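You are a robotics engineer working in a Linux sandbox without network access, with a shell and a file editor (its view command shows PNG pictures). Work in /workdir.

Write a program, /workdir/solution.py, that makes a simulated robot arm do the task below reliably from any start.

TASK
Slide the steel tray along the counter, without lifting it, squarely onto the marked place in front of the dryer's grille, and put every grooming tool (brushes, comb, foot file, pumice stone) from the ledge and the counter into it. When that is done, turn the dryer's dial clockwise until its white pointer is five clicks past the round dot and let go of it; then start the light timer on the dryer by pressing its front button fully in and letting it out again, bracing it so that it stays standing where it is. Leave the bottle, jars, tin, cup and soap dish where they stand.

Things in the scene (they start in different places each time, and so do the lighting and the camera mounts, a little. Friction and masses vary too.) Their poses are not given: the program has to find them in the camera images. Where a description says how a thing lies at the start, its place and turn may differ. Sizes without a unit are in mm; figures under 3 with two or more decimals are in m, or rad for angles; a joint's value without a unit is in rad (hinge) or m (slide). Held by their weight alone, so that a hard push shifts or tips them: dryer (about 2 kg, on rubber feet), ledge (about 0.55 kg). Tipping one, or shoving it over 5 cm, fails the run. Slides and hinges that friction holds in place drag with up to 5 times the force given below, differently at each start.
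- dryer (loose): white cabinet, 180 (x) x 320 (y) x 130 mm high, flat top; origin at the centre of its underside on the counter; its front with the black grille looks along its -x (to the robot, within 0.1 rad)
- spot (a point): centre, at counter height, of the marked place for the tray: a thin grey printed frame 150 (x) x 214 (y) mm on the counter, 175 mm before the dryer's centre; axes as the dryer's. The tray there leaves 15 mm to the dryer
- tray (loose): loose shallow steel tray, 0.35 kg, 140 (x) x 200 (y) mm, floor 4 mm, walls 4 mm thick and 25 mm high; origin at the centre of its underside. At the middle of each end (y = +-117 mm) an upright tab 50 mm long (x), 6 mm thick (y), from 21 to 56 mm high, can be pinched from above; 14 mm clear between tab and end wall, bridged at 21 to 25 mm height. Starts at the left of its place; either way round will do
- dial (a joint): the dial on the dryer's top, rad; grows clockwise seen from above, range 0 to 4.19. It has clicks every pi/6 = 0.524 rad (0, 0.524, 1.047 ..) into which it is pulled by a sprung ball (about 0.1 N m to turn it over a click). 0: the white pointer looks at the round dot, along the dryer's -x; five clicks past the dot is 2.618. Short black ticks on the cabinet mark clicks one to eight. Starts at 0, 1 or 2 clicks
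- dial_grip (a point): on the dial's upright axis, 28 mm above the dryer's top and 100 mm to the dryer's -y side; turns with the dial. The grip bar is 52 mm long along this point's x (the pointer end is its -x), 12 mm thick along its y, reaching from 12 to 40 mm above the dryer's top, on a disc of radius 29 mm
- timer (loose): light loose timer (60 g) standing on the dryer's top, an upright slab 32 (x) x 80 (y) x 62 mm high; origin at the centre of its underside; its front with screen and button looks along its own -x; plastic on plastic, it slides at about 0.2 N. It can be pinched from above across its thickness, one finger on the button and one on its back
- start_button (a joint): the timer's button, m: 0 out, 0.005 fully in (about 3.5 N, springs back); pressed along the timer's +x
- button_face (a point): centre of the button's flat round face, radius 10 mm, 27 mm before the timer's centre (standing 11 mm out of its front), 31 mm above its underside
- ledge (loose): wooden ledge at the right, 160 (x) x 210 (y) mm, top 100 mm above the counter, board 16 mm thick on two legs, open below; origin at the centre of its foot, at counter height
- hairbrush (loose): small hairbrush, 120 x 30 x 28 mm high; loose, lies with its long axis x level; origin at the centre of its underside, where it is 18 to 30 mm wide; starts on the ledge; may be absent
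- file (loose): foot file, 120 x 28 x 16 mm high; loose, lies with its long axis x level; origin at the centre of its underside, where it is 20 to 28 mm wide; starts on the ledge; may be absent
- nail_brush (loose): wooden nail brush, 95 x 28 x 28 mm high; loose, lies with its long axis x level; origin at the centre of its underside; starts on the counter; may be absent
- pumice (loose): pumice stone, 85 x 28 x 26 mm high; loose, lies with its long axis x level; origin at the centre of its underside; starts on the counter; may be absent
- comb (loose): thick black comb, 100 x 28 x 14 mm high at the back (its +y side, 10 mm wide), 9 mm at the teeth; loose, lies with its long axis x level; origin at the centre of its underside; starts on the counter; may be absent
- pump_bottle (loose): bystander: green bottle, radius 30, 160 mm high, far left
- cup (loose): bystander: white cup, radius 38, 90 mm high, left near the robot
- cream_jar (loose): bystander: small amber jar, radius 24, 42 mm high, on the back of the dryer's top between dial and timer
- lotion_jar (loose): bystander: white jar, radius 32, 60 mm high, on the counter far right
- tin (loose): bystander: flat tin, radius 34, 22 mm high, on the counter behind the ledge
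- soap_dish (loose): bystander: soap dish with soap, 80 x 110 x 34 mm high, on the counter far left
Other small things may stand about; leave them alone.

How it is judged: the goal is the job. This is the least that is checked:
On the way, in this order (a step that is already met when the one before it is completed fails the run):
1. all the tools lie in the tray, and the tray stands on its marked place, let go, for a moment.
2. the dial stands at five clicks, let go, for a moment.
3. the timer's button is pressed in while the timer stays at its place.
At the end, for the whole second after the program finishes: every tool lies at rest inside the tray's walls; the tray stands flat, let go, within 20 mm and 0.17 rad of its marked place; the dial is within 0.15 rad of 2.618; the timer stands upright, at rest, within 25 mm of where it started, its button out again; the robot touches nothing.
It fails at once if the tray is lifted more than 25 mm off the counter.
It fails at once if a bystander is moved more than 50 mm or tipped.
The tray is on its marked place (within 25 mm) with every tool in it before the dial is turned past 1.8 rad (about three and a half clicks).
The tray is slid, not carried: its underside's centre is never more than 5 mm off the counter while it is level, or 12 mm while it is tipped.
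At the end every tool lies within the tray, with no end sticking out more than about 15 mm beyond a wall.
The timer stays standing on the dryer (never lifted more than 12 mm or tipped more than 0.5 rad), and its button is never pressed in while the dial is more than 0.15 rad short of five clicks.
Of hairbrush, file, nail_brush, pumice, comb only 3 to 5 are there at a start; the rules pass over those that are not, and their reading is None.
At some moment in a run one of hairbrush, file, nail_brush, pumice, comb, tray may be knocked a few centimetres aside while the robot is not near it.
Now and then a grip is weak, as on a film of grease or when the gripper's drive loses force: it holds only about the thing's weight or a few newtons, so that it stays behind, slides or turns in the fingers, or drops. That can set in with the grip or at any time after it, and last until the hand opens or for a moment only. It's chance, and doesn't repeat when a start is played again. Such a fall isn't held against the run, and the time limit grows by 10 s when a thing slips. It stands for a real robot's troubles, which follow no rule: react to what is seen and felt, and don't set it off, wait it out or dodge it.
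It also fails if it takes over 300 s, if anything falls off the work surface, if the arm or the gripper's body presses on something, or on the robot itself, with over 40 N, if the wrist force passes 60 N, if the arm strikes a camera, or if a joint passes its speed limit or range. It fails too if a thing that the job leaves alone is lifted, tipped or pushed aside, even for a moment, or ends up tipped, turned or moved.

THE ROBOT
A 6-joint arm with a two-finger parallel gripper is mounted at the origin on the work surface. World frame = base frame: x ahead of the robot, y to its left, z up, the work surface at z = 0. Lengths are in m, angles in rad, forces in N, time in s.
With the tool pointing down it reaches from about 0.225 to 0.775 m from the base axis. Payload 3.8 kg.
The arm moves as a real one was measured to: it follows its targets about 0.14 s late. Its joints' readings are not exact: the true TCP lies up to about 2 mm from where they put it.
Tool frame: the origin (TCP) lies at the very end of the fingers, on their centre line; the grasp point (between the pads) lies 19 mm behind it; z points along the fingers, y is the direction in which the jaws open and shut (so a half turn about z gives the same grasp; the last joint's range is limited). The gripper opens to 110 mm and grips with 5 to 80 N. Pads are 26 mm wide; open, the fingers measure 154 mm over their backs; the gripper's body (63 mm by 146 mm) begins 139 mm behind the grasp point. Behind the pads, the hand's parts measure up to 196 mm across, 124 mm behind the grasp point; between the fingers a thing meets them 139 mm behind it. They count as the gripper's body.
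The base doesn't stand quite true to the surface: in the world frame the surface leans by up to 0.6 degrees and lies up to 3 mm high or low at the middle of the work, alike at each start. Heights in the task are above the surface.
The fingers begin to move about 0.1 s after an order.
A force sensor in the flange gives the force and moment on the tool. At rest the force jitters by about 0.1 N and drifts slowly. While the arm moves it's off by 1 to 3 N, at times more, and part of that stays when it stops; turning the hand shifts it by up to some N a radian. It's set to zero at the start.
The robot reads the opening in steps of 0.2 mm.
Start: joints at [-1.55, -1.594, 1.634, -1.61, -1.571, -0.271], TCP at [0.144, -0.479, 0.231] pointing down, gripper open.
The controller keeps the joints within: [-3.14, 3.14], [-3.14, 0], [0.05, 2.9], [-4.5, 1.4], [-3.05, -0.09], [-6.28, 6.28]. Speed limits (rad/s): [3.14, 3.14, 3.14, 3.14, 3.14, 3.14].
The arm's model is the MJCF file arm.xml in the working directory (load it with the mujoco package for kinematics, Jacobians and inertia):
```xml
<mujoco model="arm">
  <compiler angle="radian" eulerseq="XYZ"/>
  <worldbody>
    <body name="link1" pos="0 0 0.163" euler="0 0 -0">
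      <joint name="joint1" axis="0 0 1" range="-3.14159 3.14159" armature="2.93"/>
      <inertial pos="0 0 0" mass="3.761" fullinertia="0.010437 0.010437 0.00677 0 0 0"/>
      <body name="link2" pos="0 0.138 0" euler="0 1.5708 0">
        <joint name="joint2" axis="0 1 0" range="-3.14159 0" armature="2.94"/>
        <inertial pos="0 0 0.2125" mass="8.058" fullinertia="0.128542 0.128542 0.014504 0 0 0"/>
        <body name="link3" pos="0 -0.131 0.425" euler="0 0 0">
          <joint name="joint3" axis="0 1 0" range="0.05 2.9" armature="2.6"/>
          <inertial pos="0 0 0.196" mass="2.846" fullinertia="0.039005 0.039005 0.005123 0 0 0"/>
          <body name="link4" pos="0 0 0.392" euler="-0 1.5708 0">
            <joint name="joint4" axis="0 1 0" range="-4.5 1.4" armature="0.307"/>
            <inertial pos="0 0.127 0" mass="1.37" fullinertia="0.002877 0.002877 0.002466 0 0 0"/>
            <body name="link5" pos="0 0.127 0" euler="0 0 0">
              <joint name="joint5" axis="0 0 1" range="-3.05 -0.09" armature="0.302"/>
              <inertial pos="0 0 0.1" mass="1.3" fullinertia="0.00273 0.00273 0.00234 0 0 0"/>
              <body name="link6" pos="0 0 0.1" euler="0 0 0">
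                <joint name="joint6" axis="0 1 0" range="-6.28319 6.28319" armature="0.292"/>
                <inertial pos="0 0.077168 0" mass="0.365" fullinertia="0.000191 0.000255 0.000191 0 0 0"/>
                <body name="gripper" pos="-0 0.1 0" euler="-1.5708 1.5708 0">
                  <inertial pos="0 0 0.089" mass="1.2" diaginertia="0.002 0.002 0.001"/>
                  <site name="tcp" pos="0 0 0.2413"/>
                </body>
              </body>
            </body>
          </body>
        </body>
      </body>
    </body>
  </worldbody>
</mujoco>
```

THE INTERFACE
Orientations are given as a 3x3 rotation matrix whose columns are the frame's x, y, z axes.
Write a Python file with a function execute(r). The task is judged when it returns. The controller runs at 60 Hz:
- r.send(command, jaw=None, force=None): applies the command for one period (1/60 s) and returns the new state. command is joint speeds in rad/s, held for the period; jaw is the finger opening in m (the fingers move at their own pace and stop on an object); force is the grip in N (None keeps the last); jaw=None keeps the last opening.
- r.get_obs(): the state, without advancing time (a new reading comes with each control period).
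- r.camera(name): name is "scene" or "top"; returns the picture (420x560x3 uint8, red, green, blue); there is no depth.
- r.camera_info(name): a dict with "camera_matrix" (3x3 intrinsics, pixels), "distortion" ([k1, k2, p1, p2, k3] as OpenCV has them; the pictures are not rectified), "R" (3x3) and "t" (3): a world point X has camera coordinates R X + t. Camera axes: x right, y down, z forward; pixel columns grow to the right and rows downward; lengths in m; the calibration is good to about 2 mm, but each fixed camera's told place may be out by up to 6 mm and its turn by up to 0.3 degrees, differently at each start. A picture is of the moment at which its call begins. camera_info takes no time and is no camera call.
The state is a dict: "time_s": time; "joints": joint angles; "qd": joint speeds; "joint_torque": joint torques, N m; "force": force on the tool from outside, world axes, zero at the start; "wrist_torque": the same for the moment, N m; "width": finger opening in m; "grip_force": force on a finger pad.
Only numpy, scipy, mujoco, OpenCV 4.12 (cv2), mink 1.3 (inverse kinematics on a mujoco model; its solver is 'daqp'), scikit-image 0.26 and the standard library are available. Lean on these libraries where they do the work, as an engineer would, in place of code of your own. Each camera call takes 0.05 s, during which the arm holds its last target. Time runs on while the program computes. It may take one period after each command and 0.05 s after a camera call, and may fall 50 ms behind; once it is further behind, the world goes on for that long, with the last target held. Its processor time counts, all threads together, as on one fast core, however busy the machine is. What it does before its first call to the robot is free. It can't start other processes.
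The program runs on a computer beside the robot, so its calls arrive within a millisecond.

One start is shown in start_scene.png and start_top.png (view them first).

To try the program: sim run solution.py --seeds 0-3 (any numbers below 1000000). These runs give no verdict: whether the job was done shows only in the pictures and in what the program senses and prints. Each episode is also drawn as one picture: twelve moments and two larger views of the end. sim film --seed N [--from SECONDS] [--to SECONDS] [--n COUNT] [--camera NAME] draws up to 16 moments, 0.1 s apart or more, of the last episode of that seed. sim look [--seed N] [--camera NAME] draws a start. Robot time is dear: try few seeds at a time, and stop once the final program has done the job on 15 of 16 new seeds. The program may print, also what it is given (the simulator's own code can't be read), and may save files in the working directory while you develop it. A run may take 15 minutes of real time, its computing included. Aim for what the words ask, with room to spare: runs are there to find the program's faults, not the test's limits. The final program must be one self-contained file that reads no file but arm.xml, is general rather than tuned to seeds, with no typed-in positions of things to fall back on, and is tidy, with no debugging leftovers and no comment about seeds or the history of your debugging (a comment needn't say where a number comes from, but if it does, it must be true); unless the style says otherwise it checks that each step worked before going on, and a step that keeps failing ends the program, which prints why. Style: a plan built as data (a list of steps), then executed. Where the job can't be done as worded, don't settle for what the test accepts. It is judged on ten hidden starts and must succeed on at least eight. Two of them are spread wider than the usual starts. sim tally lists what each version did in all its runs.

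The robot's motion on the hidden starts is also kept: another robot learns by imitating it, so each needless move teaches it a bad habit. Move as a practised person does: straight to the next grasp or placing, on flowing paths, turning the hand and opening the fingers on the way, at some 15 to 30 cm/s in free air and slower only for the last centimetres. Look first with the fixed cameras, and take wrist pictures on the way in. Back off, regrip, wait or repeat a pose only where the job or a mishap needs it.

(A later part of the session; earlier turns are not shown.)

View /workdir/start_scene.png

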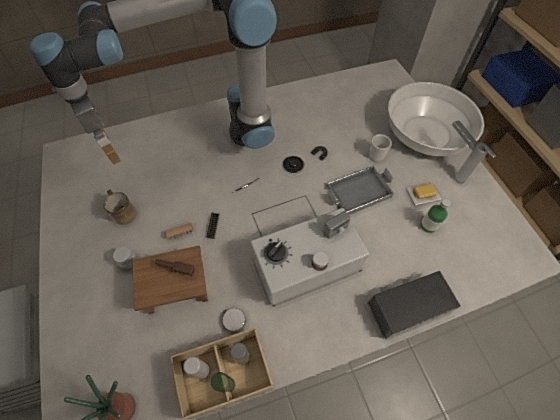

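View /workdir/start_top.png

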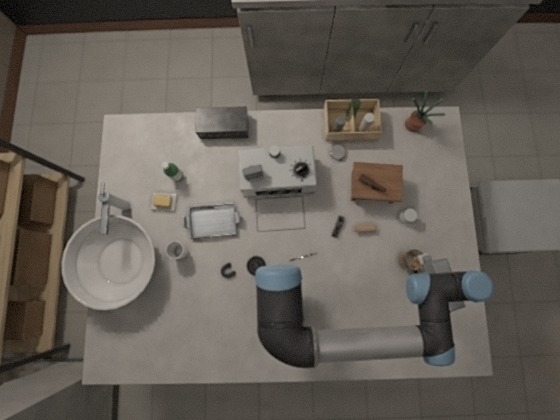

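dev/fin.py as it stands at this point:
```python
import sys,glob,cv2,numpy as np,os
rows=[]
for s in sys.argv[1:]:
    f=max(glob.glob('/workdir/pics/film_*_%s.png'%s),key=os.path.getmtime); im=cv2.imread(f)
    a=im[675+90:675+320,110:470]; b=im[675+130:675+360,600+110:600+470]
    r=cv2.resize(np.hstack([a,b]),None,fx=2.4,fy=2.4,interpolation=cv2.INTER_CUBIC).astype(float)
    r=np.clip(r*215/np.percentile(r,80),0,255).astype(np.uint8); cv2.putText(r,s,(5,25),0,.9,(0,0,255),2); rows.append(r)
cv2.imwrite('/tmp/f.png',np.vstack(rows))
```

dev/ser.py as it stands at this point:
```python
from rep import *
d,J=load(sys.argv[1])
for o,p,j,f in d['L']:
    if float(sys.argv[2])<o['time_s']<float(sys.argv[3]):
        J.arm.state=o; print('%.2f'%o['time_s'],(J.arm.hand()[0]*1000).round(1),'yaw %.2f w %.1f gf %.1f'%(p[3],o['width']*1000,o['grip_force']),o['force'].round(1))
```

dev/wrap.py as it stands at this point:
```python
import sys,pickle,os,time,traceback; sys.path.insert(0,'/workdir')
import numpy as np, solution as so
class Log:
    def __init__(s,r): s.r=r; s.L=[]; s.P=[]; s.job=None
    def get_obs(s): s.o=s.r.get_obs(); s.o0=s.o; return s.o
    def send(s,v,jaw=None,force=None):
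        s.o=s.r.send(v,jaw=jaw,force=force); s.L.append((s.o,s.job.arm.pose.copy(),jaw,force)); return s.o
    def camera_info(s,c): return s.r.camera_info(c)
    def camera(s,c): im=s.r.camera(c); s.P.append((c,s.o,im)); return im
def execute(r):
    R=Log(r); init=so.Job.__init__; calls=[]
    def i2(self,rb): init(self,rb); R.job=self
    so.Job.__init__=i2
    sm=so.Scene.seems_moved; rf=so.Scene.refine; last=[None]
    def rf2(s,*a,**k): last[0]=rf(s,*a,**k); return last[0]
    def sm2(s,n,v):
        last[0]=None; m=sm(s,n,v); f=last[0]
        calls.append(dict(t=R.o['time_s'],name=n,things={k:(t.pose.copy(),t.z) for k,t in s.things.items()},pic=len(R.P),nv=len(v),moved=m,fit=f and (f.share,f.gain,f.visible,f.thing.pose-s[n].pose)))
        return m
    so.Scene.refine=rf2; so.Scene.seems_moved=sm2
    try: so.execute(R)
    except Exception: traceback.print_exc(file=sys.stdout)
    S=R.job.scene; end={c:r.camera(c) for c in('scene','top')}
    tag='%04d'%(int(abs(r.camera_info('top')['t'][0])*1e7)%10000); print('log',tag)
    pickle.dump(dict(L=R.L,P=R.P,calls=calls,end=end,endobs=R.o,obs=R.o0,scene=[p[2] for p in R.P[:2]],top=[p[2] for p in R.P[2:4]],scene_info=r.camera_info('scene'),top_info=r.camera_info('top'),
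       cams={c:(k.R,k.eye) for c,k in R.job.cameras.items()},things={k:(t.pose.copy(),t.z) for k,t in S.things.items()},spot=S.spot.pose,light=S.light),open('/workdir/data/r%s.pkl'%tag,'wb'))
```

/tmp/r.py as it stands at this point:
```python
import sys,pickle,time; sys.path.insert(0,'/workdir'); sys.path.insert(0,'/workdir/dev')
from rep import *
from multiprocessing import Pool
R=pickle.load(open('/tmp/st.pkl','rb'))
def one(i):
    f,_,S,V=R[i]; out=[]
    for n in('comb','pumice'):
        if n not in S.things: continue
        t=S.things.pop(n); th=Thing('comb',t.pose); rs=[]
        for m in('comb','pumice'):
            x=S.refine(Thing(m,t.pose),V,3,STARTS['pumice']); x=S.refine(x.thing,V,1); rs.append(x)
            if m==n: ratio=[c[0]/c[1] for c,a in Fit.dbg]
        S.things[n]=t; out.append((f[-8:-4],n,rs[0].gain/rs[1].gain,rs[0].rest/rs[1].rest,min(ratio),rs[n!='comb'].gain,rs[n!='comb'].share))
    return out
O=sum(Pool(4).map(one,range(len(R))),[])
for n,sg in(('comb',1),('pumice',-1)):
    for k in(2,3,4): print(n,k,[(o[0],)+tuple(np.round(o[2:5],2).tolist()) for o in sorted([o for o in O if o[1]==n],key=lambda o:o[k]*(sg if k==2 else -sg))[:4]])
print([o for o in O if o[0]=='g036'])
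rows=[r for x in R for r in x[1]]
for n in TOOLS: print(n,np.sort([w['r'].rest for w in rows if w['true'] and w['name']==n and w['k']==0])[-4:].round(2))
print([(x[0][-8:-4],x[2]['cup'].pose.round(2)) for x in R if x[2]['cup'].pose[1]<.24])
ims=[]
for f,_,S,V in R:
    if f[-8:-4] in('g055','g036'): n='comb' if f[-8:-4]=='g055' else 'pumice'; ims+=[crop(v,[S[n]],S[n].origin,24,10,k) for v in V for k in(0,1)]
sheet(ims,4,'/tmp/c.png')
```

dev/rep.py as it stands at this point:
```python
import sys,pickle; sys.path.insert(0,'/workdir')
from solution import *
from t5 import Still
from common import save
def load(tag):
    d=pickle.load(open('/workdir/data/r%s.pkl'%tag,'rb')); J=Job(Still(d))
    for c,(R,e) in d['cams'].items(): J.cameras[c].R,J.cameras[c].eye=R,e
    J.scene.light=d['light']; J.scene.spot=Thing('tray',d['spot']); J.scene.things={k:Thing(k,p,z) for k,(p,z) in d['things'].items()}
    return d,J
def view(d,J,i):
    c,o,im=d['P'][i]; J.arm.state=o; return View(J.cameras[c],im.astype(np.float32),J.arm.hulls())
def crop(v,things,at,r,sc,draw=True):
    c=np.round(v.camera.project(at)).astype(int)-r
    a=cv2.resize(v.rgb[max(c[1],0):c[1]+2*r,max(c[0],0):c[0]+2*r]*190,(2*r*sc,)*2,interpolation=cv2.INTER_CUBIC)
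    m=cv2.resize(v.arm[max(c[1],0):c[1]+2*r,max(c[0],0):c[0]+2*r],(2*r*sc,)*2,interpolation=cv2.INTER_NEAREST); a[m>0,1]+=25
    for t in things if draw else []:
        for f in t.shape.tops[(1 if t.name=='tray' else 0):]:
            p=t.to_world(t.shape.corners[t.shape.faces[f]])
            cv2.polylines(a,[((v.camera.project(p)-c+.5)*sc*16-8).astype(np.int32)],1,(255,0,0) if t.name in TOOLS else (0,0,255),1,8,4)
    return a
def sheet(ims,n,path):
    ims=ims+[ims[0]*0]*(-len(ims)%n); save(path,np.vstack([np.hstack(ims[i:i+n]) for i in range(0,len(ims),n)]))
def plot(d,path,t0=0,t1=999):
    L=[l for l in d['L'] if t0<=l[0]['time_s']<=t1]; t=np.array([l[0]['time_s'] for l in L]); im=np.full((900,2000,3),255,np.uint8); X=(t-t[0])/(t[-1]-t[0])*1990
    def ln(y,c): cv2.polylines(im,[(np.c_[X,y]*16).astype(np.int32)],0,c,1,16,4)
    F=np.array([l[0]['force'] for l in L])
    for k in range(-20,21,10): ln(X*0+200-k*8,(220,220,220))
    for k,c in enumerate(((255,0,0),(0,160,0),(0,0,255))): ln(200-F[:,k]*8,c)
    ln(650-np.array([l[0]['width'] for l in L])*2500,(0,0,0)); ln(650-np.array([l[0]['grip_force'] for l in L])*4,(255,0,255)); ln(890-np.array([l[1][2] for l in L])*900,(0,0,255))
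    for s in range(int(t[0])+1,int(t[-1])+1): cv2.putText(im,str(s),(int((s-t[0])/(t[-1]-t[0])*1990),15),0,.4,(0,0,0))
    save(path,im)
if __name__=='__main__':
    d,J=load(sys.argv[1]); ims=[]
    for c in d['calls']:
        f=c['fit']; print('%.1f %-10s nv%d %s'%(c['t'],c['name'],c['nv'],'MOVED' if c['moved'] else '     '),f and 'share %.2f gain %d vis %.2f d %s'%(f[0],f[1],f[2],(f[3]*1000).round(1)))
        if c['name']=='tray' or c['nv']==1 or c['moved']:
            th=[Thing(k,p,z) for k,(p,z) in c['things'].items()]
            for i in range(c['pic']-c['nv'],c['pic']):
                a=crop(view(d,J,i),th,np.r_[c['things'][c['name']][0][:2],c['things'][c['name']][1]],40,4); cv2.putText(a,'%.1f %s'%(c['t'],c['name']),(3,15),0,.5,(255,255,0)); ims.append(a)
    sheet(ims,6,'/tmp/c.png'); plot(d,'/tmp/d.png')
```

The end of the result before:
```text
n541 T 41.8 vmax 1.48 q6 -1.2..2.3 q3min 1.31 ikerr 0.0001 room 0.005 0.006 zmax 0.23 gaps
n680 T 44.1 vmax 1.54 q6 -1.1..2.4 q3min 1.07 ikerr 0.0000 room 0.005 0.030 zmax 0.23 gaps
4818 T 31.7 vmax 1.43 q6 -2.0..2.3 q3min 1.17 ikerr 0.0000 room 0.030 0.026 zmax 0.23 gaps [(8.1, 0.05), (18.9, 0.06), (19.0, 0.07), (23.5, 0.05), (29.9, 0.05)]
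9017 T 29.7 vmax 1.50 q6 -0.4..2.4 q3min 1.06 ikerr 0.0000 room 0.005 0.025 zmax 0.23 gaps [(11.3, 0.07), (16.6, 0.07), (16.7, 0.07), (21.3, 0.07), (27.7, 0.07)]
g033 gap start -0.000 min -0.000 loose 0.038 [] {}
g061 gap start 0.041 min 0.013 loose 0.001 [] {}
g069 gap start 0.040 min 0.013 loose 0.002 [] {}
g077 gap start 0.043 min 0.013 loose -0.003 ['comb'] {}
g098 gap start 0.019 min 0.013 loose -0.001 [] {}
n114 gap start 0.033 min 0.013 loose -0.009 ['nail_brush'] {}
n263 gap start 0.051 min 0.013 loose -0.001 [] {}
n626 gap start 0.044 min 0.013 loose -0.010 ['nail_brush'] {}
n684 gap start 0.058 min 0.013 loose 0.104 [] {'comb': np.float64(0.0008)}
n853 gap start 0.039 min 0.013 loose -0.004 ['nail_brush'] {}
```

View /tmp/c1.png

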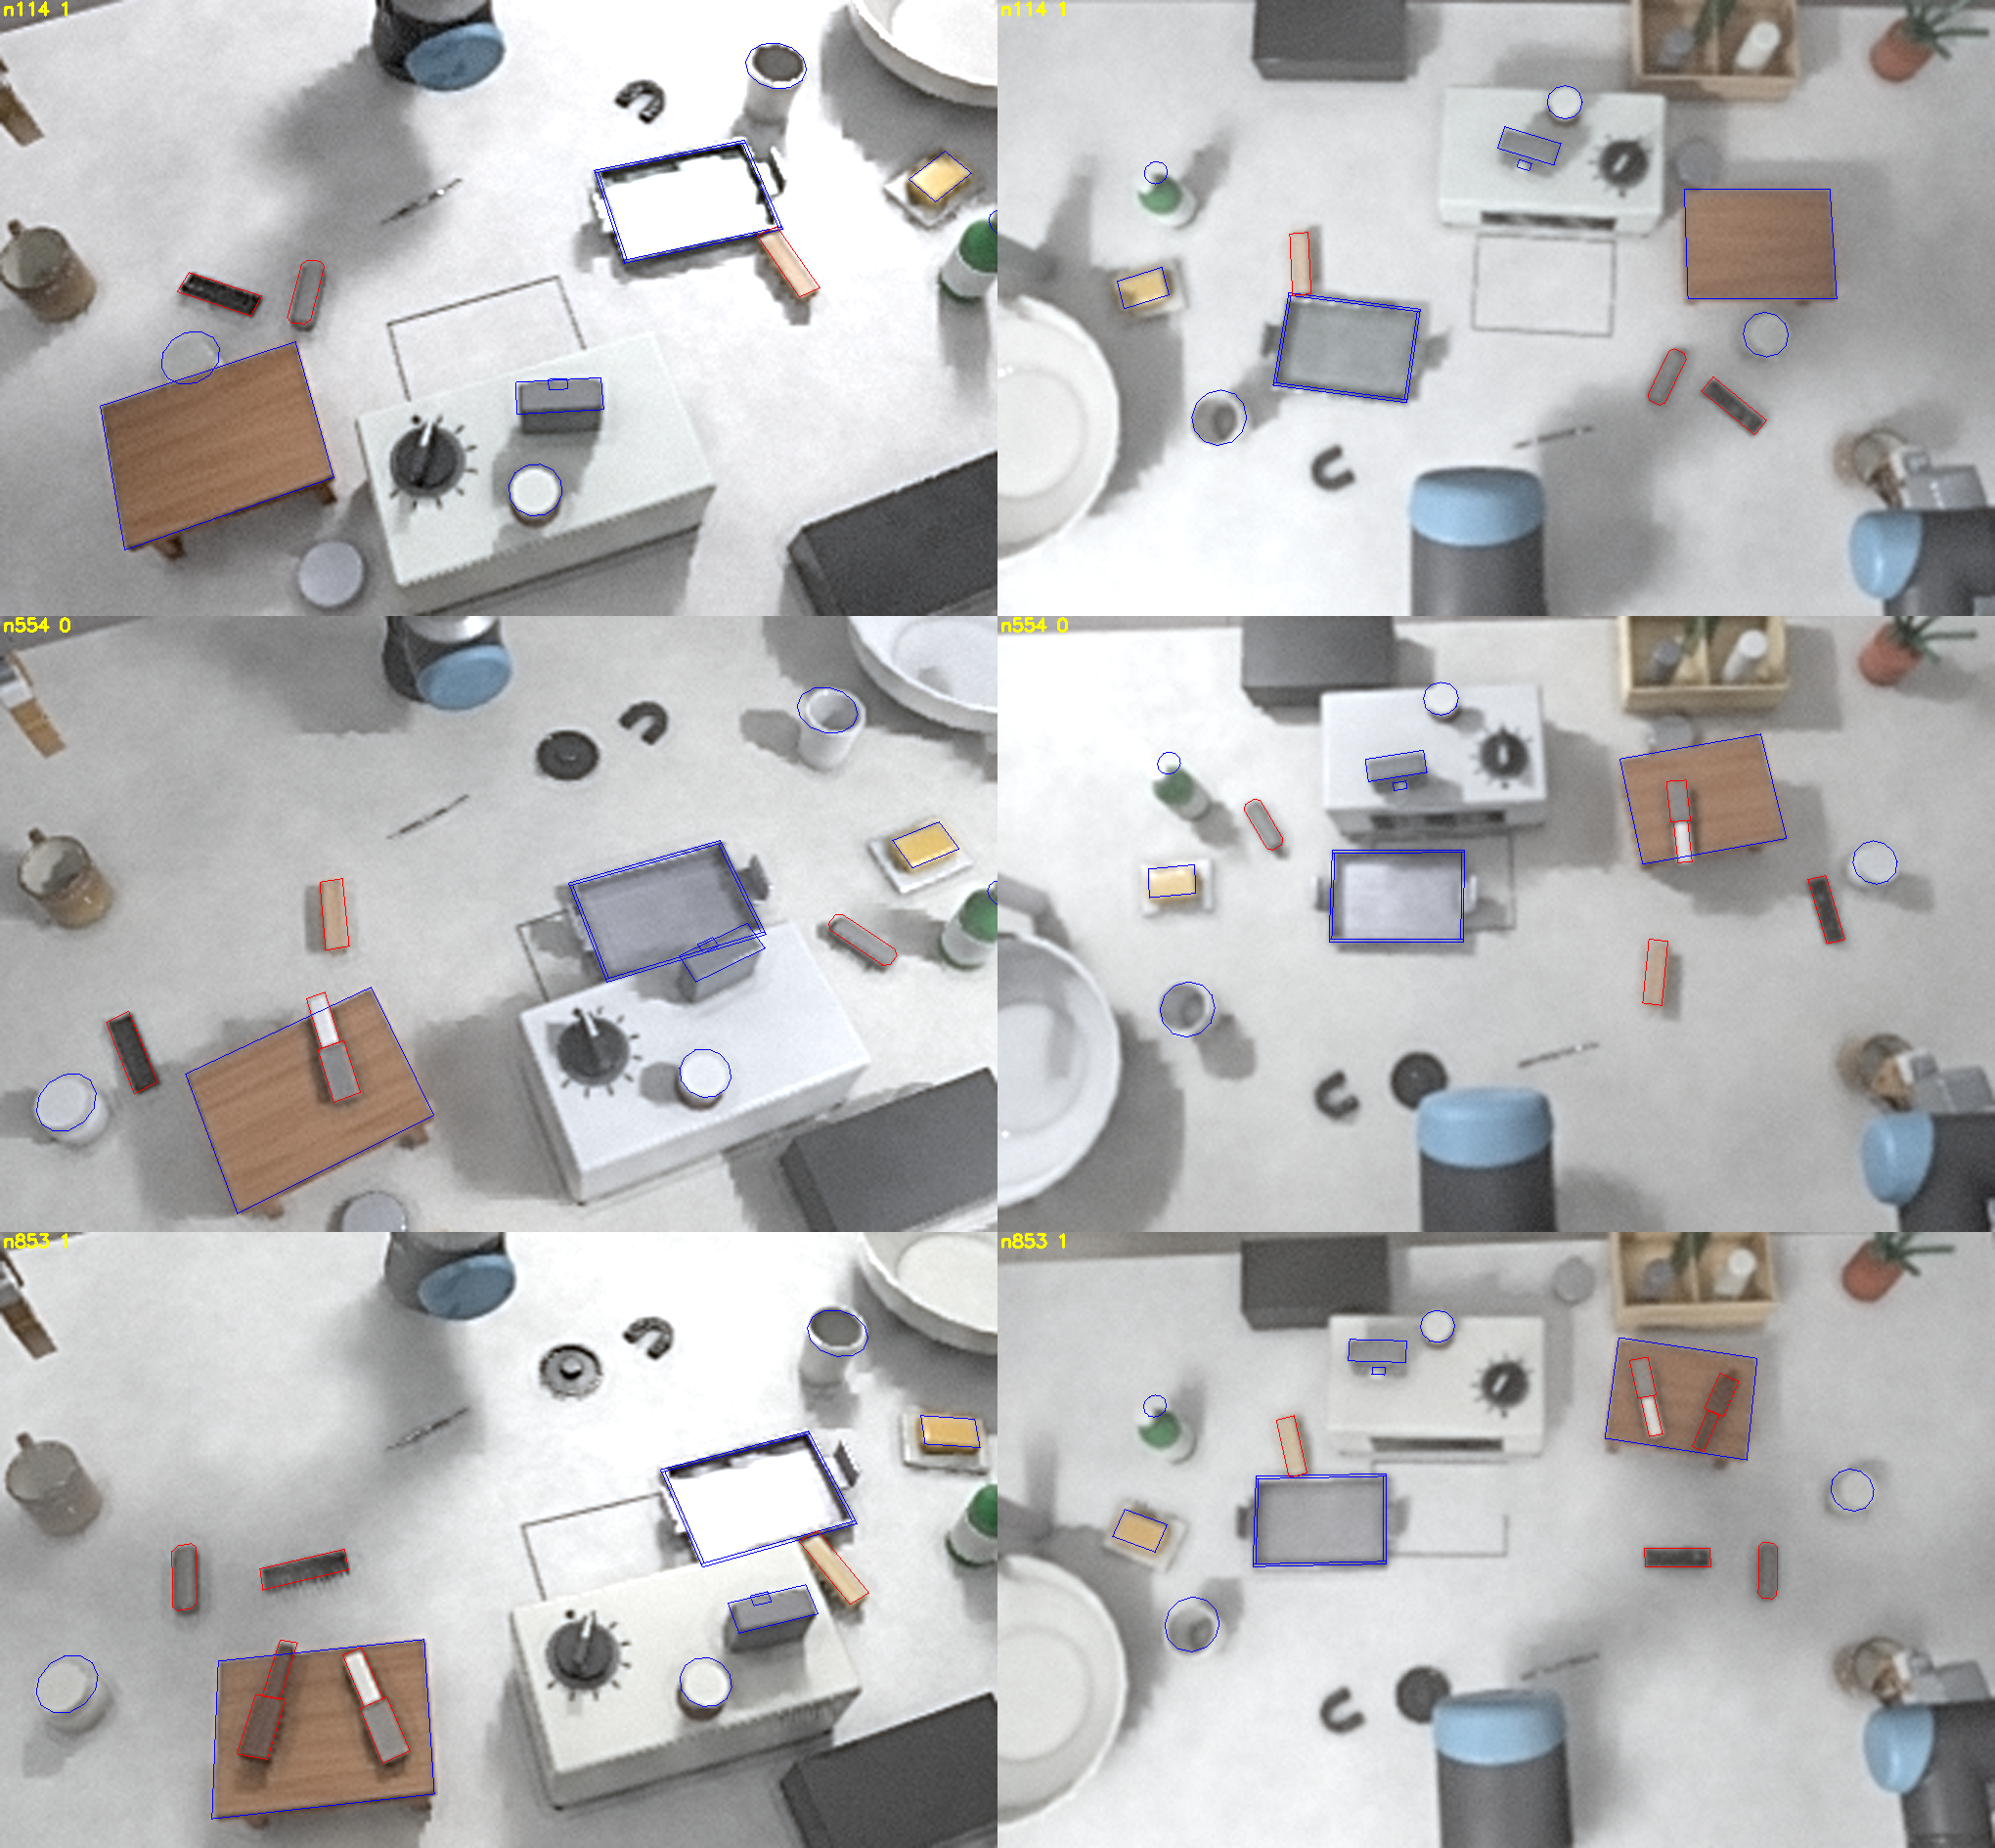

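```bash
cd /workdir && export OPENBLAS_NUM_THREADS=1 OMP_NUM_THREADS=1 && python - <<'E'
s=open('dev/wrap.py').read()
s=s.replace("""        s.o=s.r.send(v,jaw=jaw""","""        if getattr(s,'drop',None) is not None:
            s.drop-=1
            if s.drop<=0: jaw=s.dw
            if s.drop==0: print('   [test drop at %.1f]'%s.o['time_s'],s.job.arm.pose[:3].round(3))
            if s.drop<-9: s.drop=None
        s.o=s.r.send(v,jaw=jaw""")
s=s.replace("""    try: so.execute(R)""","""    ct=so.Job.carry_to_tray; seen=[]
    def ct2(s,tool,g):
        if tool.name not in seen:
            seen.append(tool.name); R.drop=(45,65,40,85,60)[len(seen)-1]; R.dw=s.arm.width+.006
        try: return ct(s,tool,g)
        finally: R.drop=None
    so.Job.carry_to_tray=ct2
    try: so.execute(R)""").replace("data/r%s","data/d%s")
open('dev/wrapd.py','w').write(s)
E
sim run dev/wrapd.py --seeds 208,211 2>&1 | tail -60; python dev/fin.py 208 211
```

View /tmp/f.png

```text
seed 208: ran (26.76 s, 7.67 s of it while the program computed)
  peaks (forces smoothed over 0.04 s; joint_speed as a share of its limit): {'wrist_N': 17.41, 'joint_speed': 0.24}
  printed:
      7.6 s  done: slide the tray onto its place
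       [test drop at 11.1] [ 0.498 -0.075  0.131]
     11.8 s  could not put the file in the tray: the tool slipped out of the fingers
     18.9 s  could not put the file in the tray: the file touched down too early
     21.1 s  could not put the file in the tray: the file cannot be found
     21.1 s  could not put the file in the tray: the file cannot be found
     21.1 s  could not put the file in the tray: the file cannot be found
    Giving up after 5 tries to put the file in the tray.
    log 9017
seed 211: ran (36.26 s, 4.91 s of it while the program computed)
  peaks (forces smoothed over 0.04 s; joint_speed as a share of its limit): {'wrist_N': 10.41, 'joint_speed': 0.46}
  printed:
      9.4 s  done: slide the tray onto its place
       [test drop at 12.7] [ 0.535 -0.146  0.162]
     13.3 s  could not put the hairbrush in the tray: the tool slipped out of the fingers
     18.2 s  done: put the hairbrush in the tray
       [test drop at 22.1] [ 0.448 -0.16   0.101]
     22.7 s  could not put the pumice in the tray: the tool slipped out of the fingers
     26.8 s  done: put the pumice in the tray
       [test drop at 30.3] [0.552 0.299 0.085]
     30.9 s  could not put the nail_brush in the tray: the tool slipped out of the fingers
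     32.5 s  could not put the nail_brush in the tray: the nail_brush cannot be found
     32.5 s  could not put the nail_brush in the tray: the nail_brush cannot be found
     32.5 s  could not put the nail_brush in the tray: the nail_brush cannot be found
     32.5 s  could not put the nail_brush in the tray: the nail_brush cannot be found
    Giving up after 5 tries to put the nail_brush in the tray.
    log 4818
seed 208 drawn, picture: /workdir/pics/film_196_208.png
seed 211 drawn, picture: /workdir/pics/film_196_211.png
2 run
```

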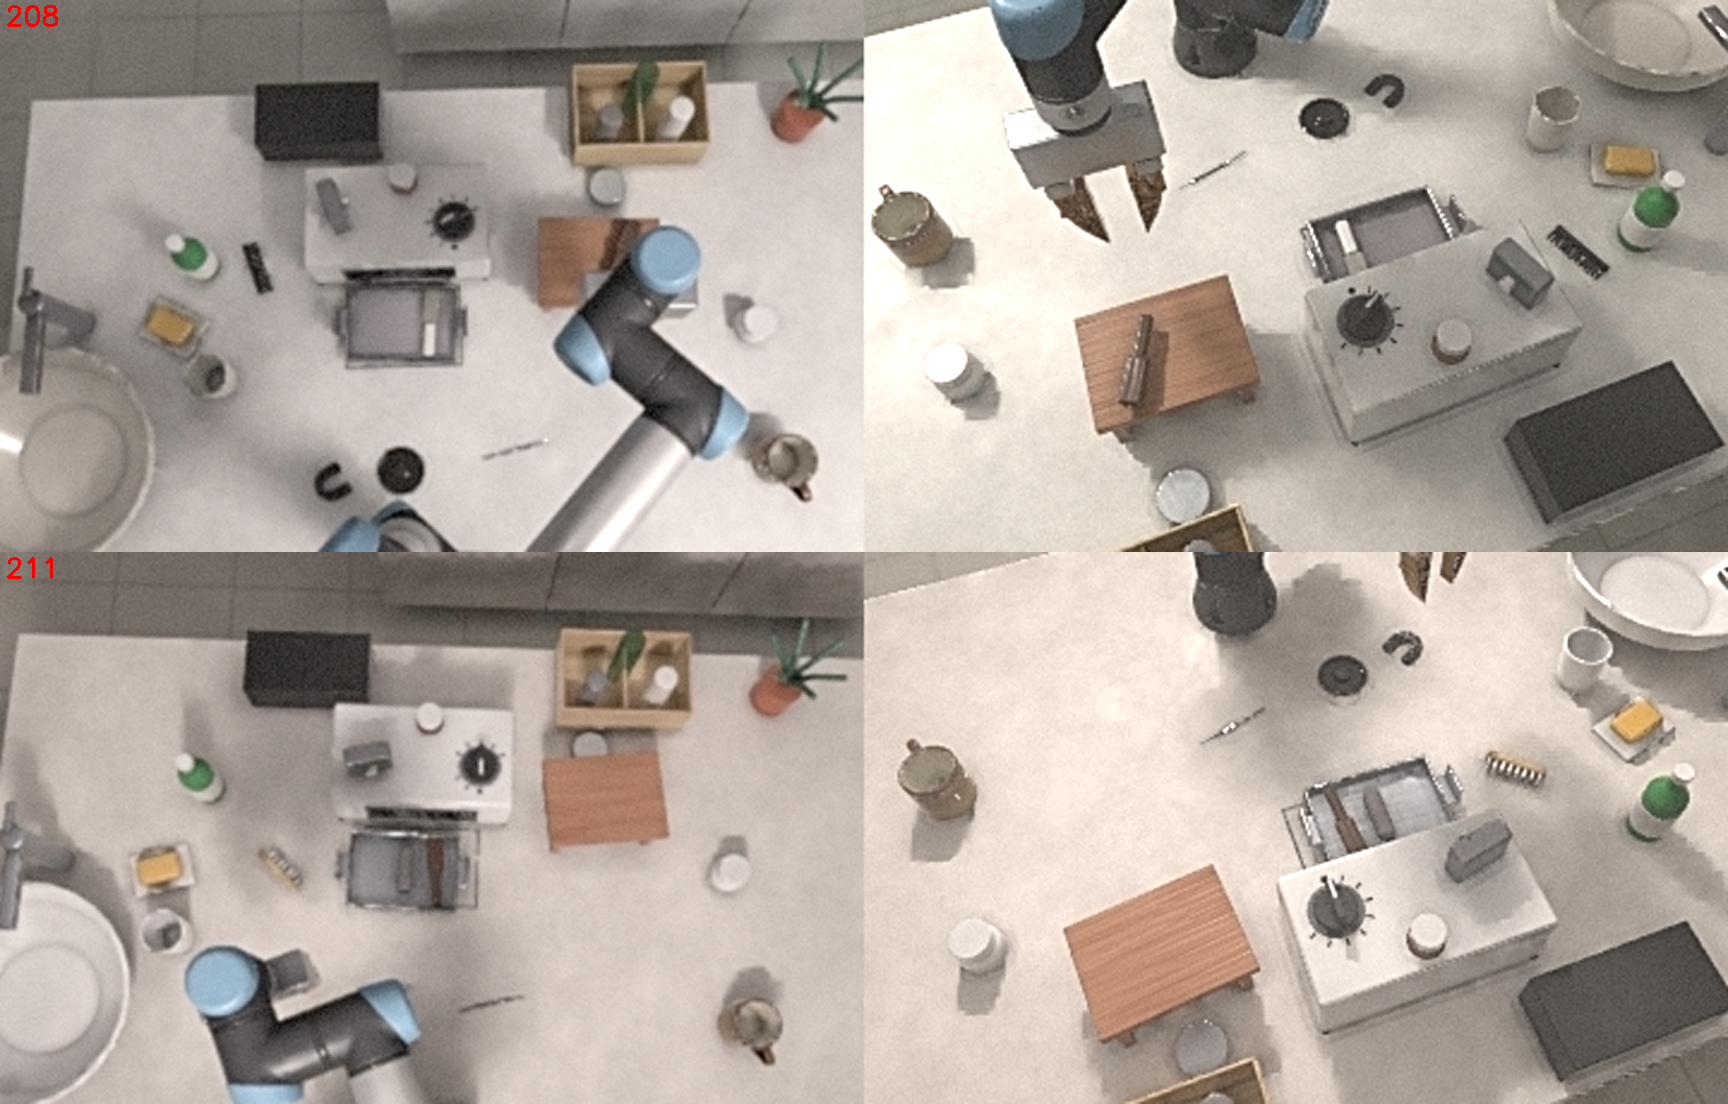

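```bash
cd /workdir && export OPENBLAS_NUM_THREADS=1 OMP_NUM_THREADS=1 && mv data/d9017.pkl data/rd208.bak; mv data/d4818.pkl data/rd211.bak; sed -i "s#d=pickle.load(open('/workdir/data/r%s.pkl'%tag,'rb'))#d=pickle.load(open('/workdir/data/r%s.%s'%(tag,'bak' if tag[0]=='d' else 'pkl'),'rb'))#" dev/rep.py; cat > dev/pp.py <<'E'
from rep import *
ims=[]
for tag in sys.argv[1:]:
    d,J=load(tag); last=None
    for i,(c,o,im) in enumerate(d['P']):
        if i<4 or (c,o['time_s'])==last: continue
        last=(c,o['time_s']); a=crop(view(d,J,i),[],J.scene.spot.to_world([0,.03,0]),70,2); cv2.putText(a,'%s %d %.1f'%(tag,i,o['time_s']),(3,15),0,.5,(255,0,0)); ims.append(a)
sheet(ims,7,'/tmp/c.png')
E
python dev/pp.py d208 d211; python dev/ser.py d208 14 19 | awk 'NR%5==0'
```

View /tmp/c.png

```text
14.38 [277.6 229.2 200. ] yaw 3.13 w 56.0 gf 0.0 [ 3.4  1.6 -0.1]
14.47 [278.  228.7 200.6] yaw 3.13 w 56.0 gf 0.0 [2.8 2.6 0.7]
14.55 [280.9 225.5 200.9] yaw 3.12 w 56.0 gf 0.0 [1.8 3.1 1.5]
14.63 [287.3 218.3 200. ] yaw 3.12 w 56.0 gf 0.0 [2.1 3.9 0.5]
14.72 [297.6 206.6 198. ] yaw 3.10 w 54.3 gf 0.0 [ 0.7  3.2 -0. ]
14.80 [310.9 191.5 194.8] yaw 3.07 w 47.5 gf 0.0 [2.8 2.9 1.3]
14.88 [325.6 174.7 190.8] yaw 3.05 w 46.2 gf 0.0 [ 1.9  1.5 -1.3]
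14.97 [340.6 157.4 186.2] yaw 3.01 w 46.0 gf 0.0 [1.8 2.2 0.7]
15.05 [355.5 140.  181.3] yaw 2.98 w 46.0 gf 0.0 [4.3 1.2 1.3]
15.13 [370.3 122.8 175.9] yaw 2.94 w 46.0 gf 0.0 [3.3 3.3 0.9]
15.22 [385.  105.6 170.1] yaw 2.90 w 46.0 gf 0.0 [ 2.5  1.8 -0.1]
15.30 [399.5  88.7 163.8] yaw 2.86 w 46.0 gf 0.0 [ 2.1  2.1 -0.3]
15.38 [413.9  71.8 157. ] yaw 2.82 w 46.0 gf 0.0 [1.3 1.  0.4]
15.47 [428.1  55.1 149.6] yaw 2.78 w 46.0 gf 0.0 [ 3.   0.8 -0.1]
15.55 [442.2  38.5 141.4] yaw 2.75 w 46.0 gf 0.0 [2.6 1.5 2.2]
15.63 [456.1  22.1 132.3] yaw 2.72 w 46.0 gf 0.0 [2.  0.7 1.3]
15.72 [469.6   6.  121.9] yaw 2.69 w 46.0 gf 0.0 [1.4 0.3 0.8]
15.80 [482.6  -9.6 109.8] yaw 2.67 w 46.0 gf 0.0 [2.5 1.1 1.7]
15.93 [497.9 -28.8  90.2] yaw 2.66 w 46.0 gf 0.0 [1.3 1.6 2.1]
16.02 [505.3 -37.8  76.1] yaw 2.65 w 46.0 gf 0.0 [ 2.8 -0.7  0.3]
16.10 [509.6 -44.   57.7] yaw 2.65 w 46.0 gf 0.0 [ 2.1 -1.1  1.6]
16.18 [510. -46.  40.] yaw 2.65 w 46.0 gf 0.0 [3.  0.2 0.6]
16.27 [509.2 -46.1  26.6] yaw 2.65 w 46.0 gf 0.0 [1.6 0.7 0.2]
16.35 [508.5 -45.9  18.3] yaw 2.65 w 46.0 gf 0.0 [2.1 1.3 0.1]
16.43 [508.1 -45.7  13. ] yaw 2.65 w 46.0 gf 0.0 [ 1.8  0.3 -0.3]
16.52 [507.8 -45.4   8.9] yaw 2.65 w 46.0 gf 0.0 [ 2.3  1.1 -0.1]
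16.70 [507.2 -45.2   4.1] yaw 2.65 w 41.1 gf 0.0 [2.  0.7 0.5]
16.78 [507.2 -45.2   3.7] yaw 2.65 w 25.1 gf 25.0 [1.2 1.4 3.2]
16.87 [507.2 -45.2   3.7] yaw 2.65 w 25.1 gf 25.0 [0.7 1.4 4.1]
16.95 [507.2 -45.2   4. ] yaw 2.65 w 25.1 gf 25.0 [ 2.   0.9 -0.6]
17.03 [507.3 -45.3   6.8] yaw 2.65 w 25.1 gf 25.0 [ 1.6  0.4 -1.7]
17.12 [508.1 -45.7  14.2] yaw 2.65 w 25.1 gf 25.0 [ 1.6  0.9 -1.5]
17.20 [509.6 -46.5  27.5] yaw 2.66 w 25.1 gf 25.0 [ 1.5  1.  -2.1]
17.28 [511.4 -47.2  46.2] yaw 2.69 w 25.1 gf 25.0 [ 2.   0.6 -1.1]
17.37 [511.5 -45.6  67. ] yaw 2.74 w 25.1 gf 25.0 [ 2.1 -0.8  0.3]
17.45 [508.6 -39.4  84.3] yaw 2.80 w 25.1 gf 25.0 [ 2.2 -0.5 -0.1]
17.53 [503.7 -28.1  94.7] yaw 2.87 w 25.1 gf 25.0 [ 1.4 -0.7 -0. ]
17.62 [499.1 -12.5  97.1] yaw 2.94 w 25.1 gf 25.0 [ 2.5  1.  -0.3]
17.70 [497.3   4.8  92.8] yaw 3.02 w 25.1 gf 25.0 [ 0.8  1.4 -0.6]
17.78 [499.1  21.6  84. ] yaw 3.08 w 25.1 gf 25.0 [1.6 0.5 2.6]
17.92 [506.   42.2  68.4] yaw 3.12 w 25.1 gf 25.0 [2.6 1.6 0.9]
18.00 [512.5  51.9  59.2] yaw 3.13 w 25.1 gf 25.0 [ 1.8  2.5 -0.1]
18.08 [519.9  60.3  49.7] yaw 3.13 w 25.1 gf 25.0 [ 3.2  2.4 -0.5]
18.17 [524.3  65.2  41.5] yaw 3.13 w 25.1 gf 25.0 [ 3.3  3.1 -0.7]
18.25 [525.3  67.   35.3] yaw 3.13 w 25.1 gf 25.0 [ 3.   1.9 -0.7]
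18.33 [525.8  67.5  30.7] yaw 3.13 w 25.1 gf 25.0 [ 1.5  2.9 -1. ]
18.42 [527.   67.6  27.2] yaw 3.13 w 25.1 gf 28.7 [-3.2  1.9  8.4]
18.50 [527.6  67.7  26.3] yaw 3.13 w 25.1 gf 31.9 [-7.6  1.5 13.8]
18.58 [526.8  67.6  27.7] yaw 3.13 w 25.1 gf 27.2 [-0.9  1.5  3.4]
18.67 [526.5  67.6  28.3] yaw 3.13 w 25.1 gf 26.0 [1.3 1.9 1.2]
18.75 [526.3  67.6  28.5] yaw 3.13 w 25.1 gf 25.7 [1.8 2.  0.7]
18.83 [526.2  67.6  28.5] yaw 3.13 w 29.0 gf 0.5 [1.3 0.9 0.2]
```

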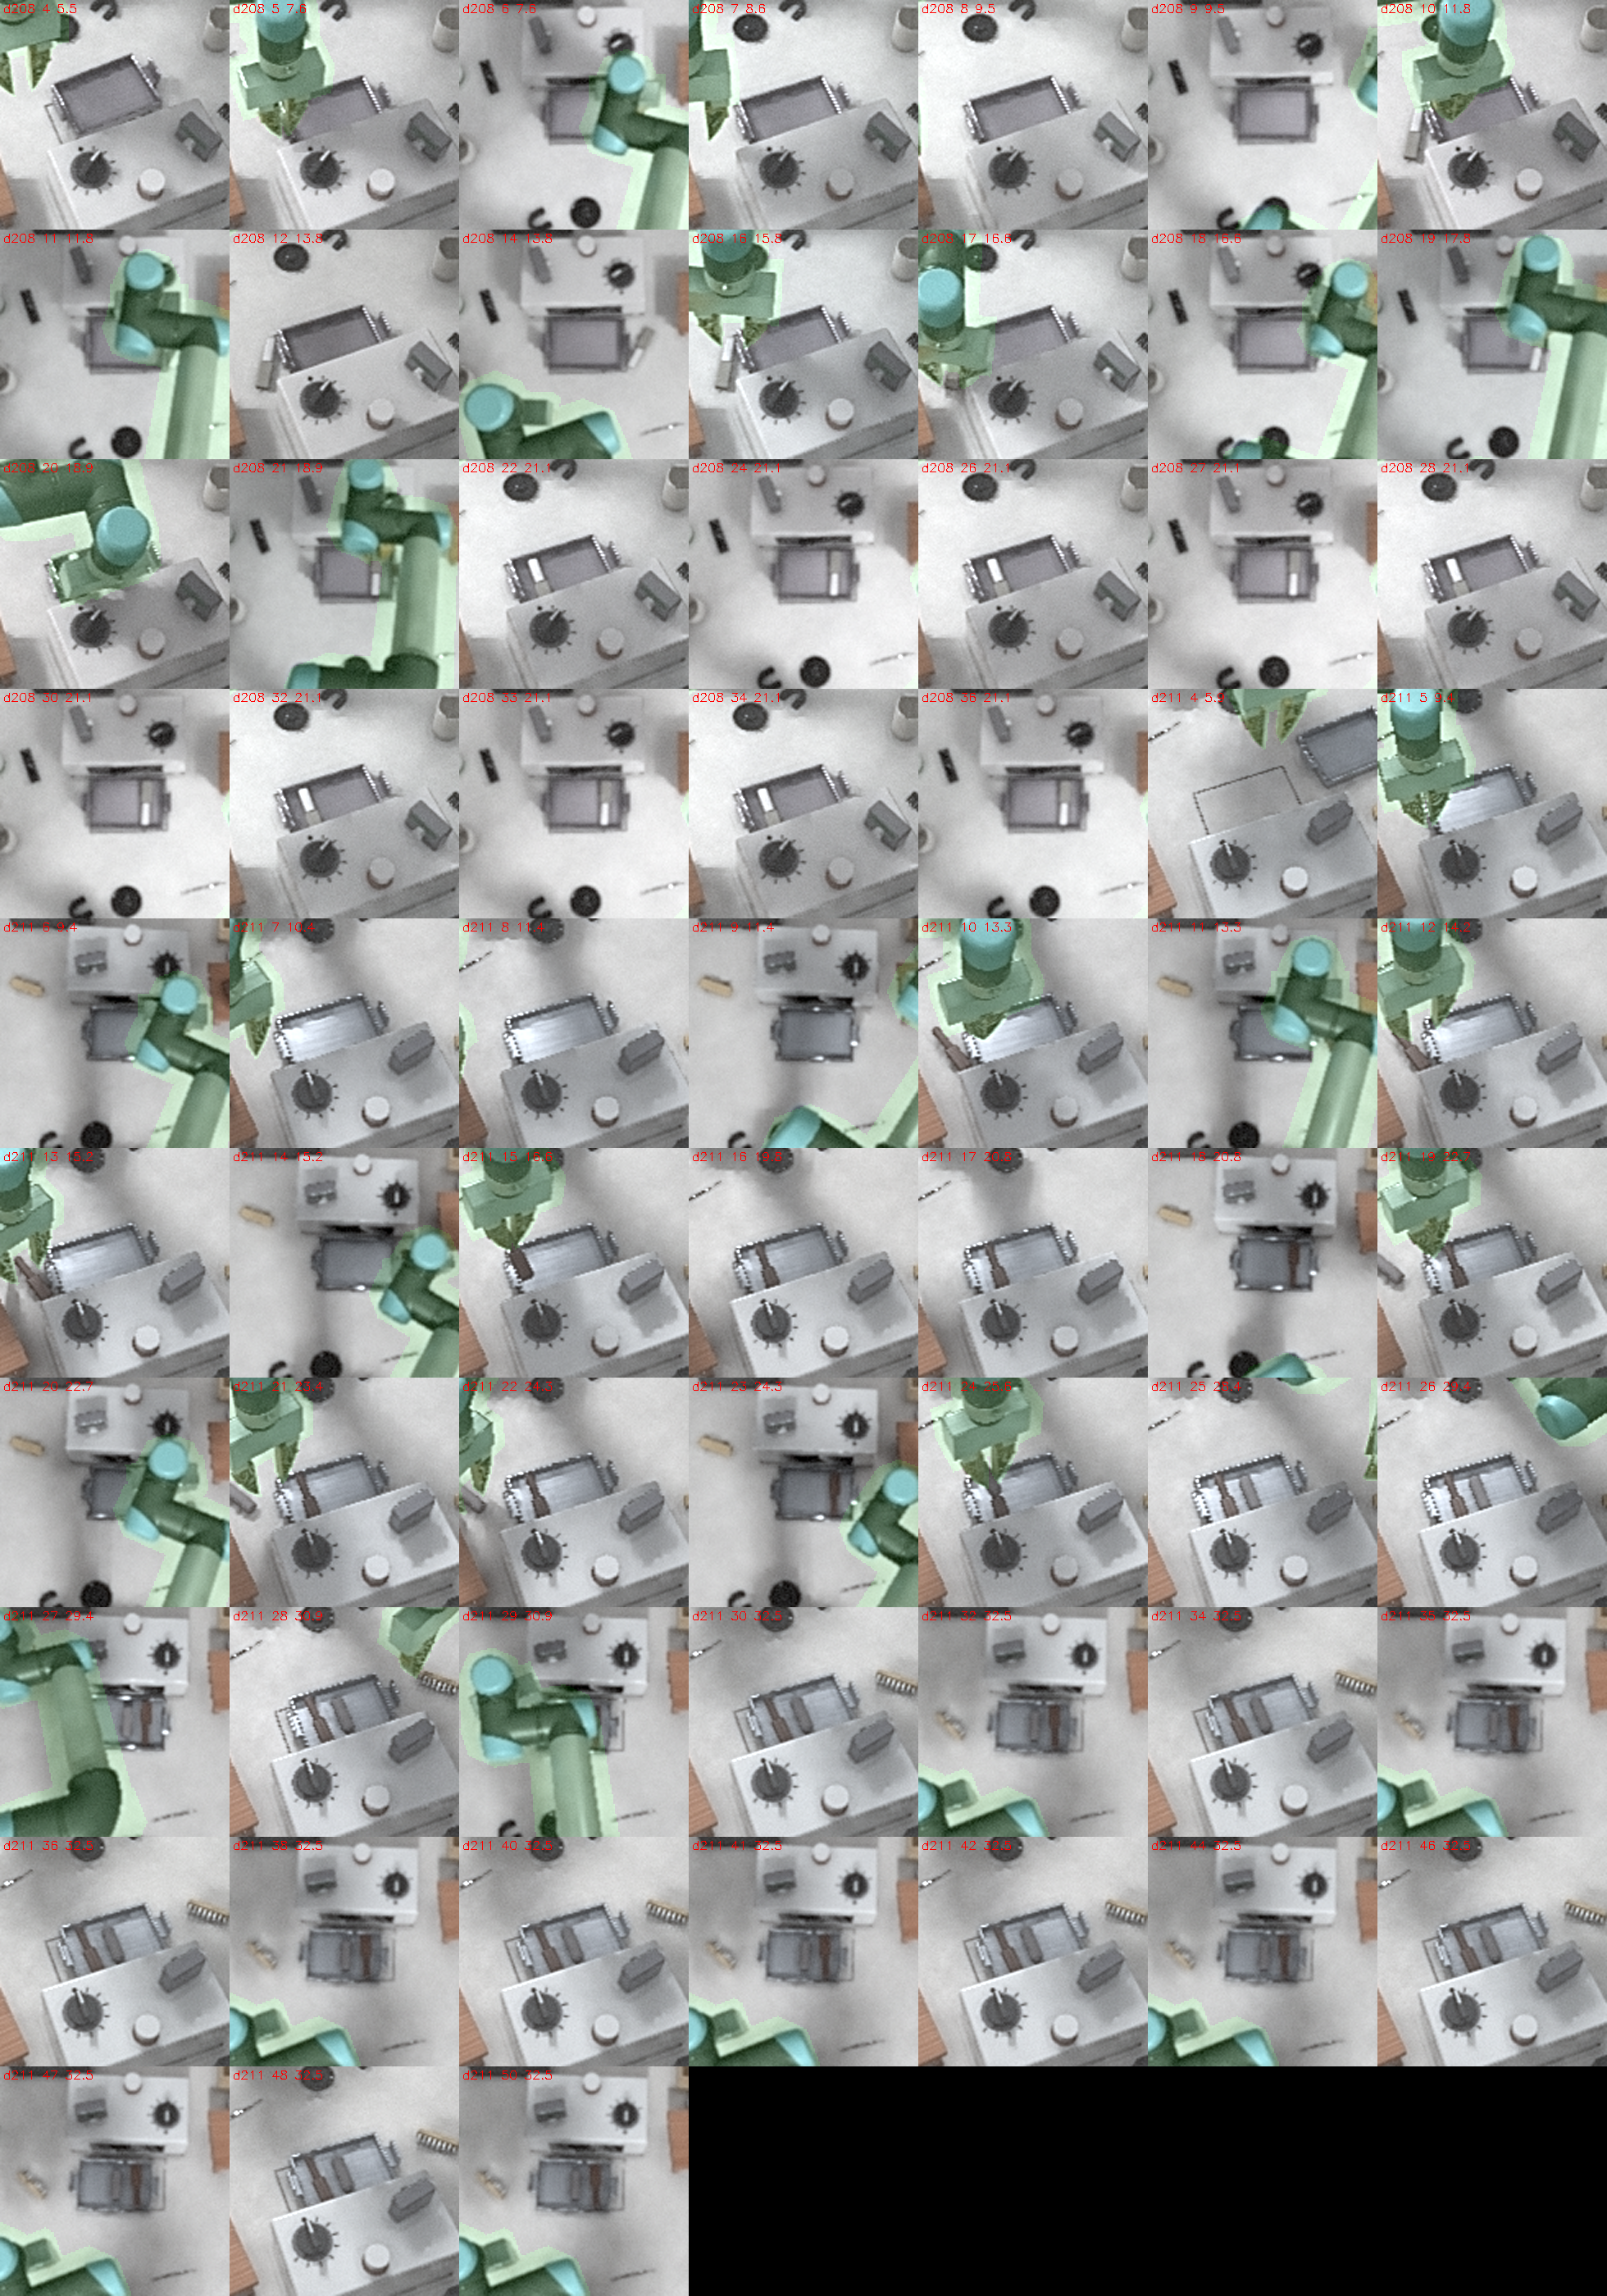

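```bash
cd /workdir && export OPENBLAS_NUM_THREADS=1 OMP_NUM_THREADS=1 && cat > dev/lost.py <<'E'
from rep import *
def avg(d,J,i):
    c,o,im=d['P'][i]; J.arm.state=o; return View(J.cameras[c],(im.astype(np.float32)+d['P'][i+1][2])/2,J.arm.hulls())
ims=[]
for tag,i,n,near in(('d208',22,'file',[.526,.067,0]),('d211',30,'nail_brush',[.5,.25,0])):
    d,J=load(tag); S=J.scene; V=[avg(d,J,i),avg(d,J,i+2)]; S.first_views=[avg(d,J,0),avg(d,J,2)]; near=np.array(near)
    print(tag,'tray-spot',(S['tray'].pose-S.spot.pose).round(3))
    for z in(0.,TRAY_FLOOR):
        pr=Thing(n,np.zeros(3),z); sup=S.support(pr); oth=S.surroundings(pr)
        free=S.clear_of([t.name for t in oth if t.name!='ledge'],.005)
        for sc,t in candidates(n,V,area_round(sup.pose,.13) if sup else area_round(near,.15),z,oth,3,(lambda p:sup.outside(p)<0) if sup else free,.06):
            r=S.refine(t,V,4,STARTS.get(n))
            if r:
                print(z,t.pose.round(3),'sc %.2f'%sc,r.thing.pose.round(3),'sh %.2f g %d vis %.2f'%(r.share,r.gain,r.visible),r.colours.mean(1).round(2),warmth(r.colours).round(2),[likeness(r.thing,a,b) for a,b in zip(S.first_views,V)])
                if r.gain>150: ims+=[crop(v,[r.thing,S['tray']],r.thing.origin,30,7) for v in V]
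sheet(ims,4,'/tmp/c.png')
E
python dev/lost.py
```

View /tmp/c.png

```text
d208 tray-spot [0. 0. 0.]
0.0 [0.396 0.085 1.599] sc 0.51 [0.397 0.086 1.635] sh -0.26 g -66 vis 1.00 [1.22 1.22] [-0.01 -0.  ] [0.0, 0.0]
0.0 [ 0.548 -0.051  1.599] sc 0.50 [ 0.552 -0.041  4.497] sh -0.13 g -60 vis 0.97 [1.2  1.21] [-0. -0.] [np.float32(0.7524554), np.float32(0.5583009)]
0.0 [0.4   0.161 1.599] sc 0.47 [0.396 0.156 4.627] sh -0.24 g -62 vis 0.94 [1.21 1.22] [-0. -0.] [0.0, 0.0]
0.004 [0.492 0.046 3.084] sc 0.81 [0.491 0.043 3.068] sh 0.07 g 89 vis 0.87 [0.68 0.74] [-0.01 -0.01] [np.float32(0.49185112), 0.0]
0.004 [0.448 0.146 1.485] sc 0.65 [0.451 0.145 4.799] sh -0.06 g -54 vis 0.91 [0.78 0.81] [-0.01 -0.01] [np.float32(0.07467004), np.float32(0.19929919)]
0.004 [0.532 0.146 1.599] sc 0.57 [0.53  0.137 4.695] sh 0.03 g 10 vis 0.96 [0.76 0.83] [-0.01 -0.01] [np.float32(0.78578246), 0.0]
d211 tray-spot [-0.011  0.03  -0.023]
0.0 [0.502 0.3   0.857] sc 0.32 [0.497 0.302 0.928] sh 0.36 g 745 vis 1.00 [0.77] [0.05] [np.float32(0.16341577), np.float32(0.33826548)]
0.0 [0.53  0.216 2.856] sc 0.14 [0.528 0.208 3.063] sh 0.02 g 8 vis 0.84 [0.98] [-0.] [np.float32(0.24129465), 0.0]
0.0 [0.562 0.292 0.857] sc 0.13 [0.56  0.291 0.824] sh 0.13 g 119 vis 1.00 [0.92] [0.] [np.float32(0.030913163), np.float32(0.15108135)]
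0.004 [ 0.516 -0.026  0.   ] sc 0.23 [ 0.522 -0.026  0.022] sh -0.02 g -17 vis 0.48 [0.73] [-0.02] [np.float32(0.7321838), np.float32(0.4935875)]
0.004 [0.432 0.138 1.428] sc 0.20 [0.435 0.131 1.476] sh -0.16 g -59 vis 0.37 [0.84] [-0.02] [0.0, 0.0]
0.004 [0.504 0.174 2.999] sc 0.19 [0.521 0.174 2.782] sh 0.20 g 155 vis 0.46 [0.71] [-0.04] [np.float32(0.30195326), np.float32(-0.06024186)]
```

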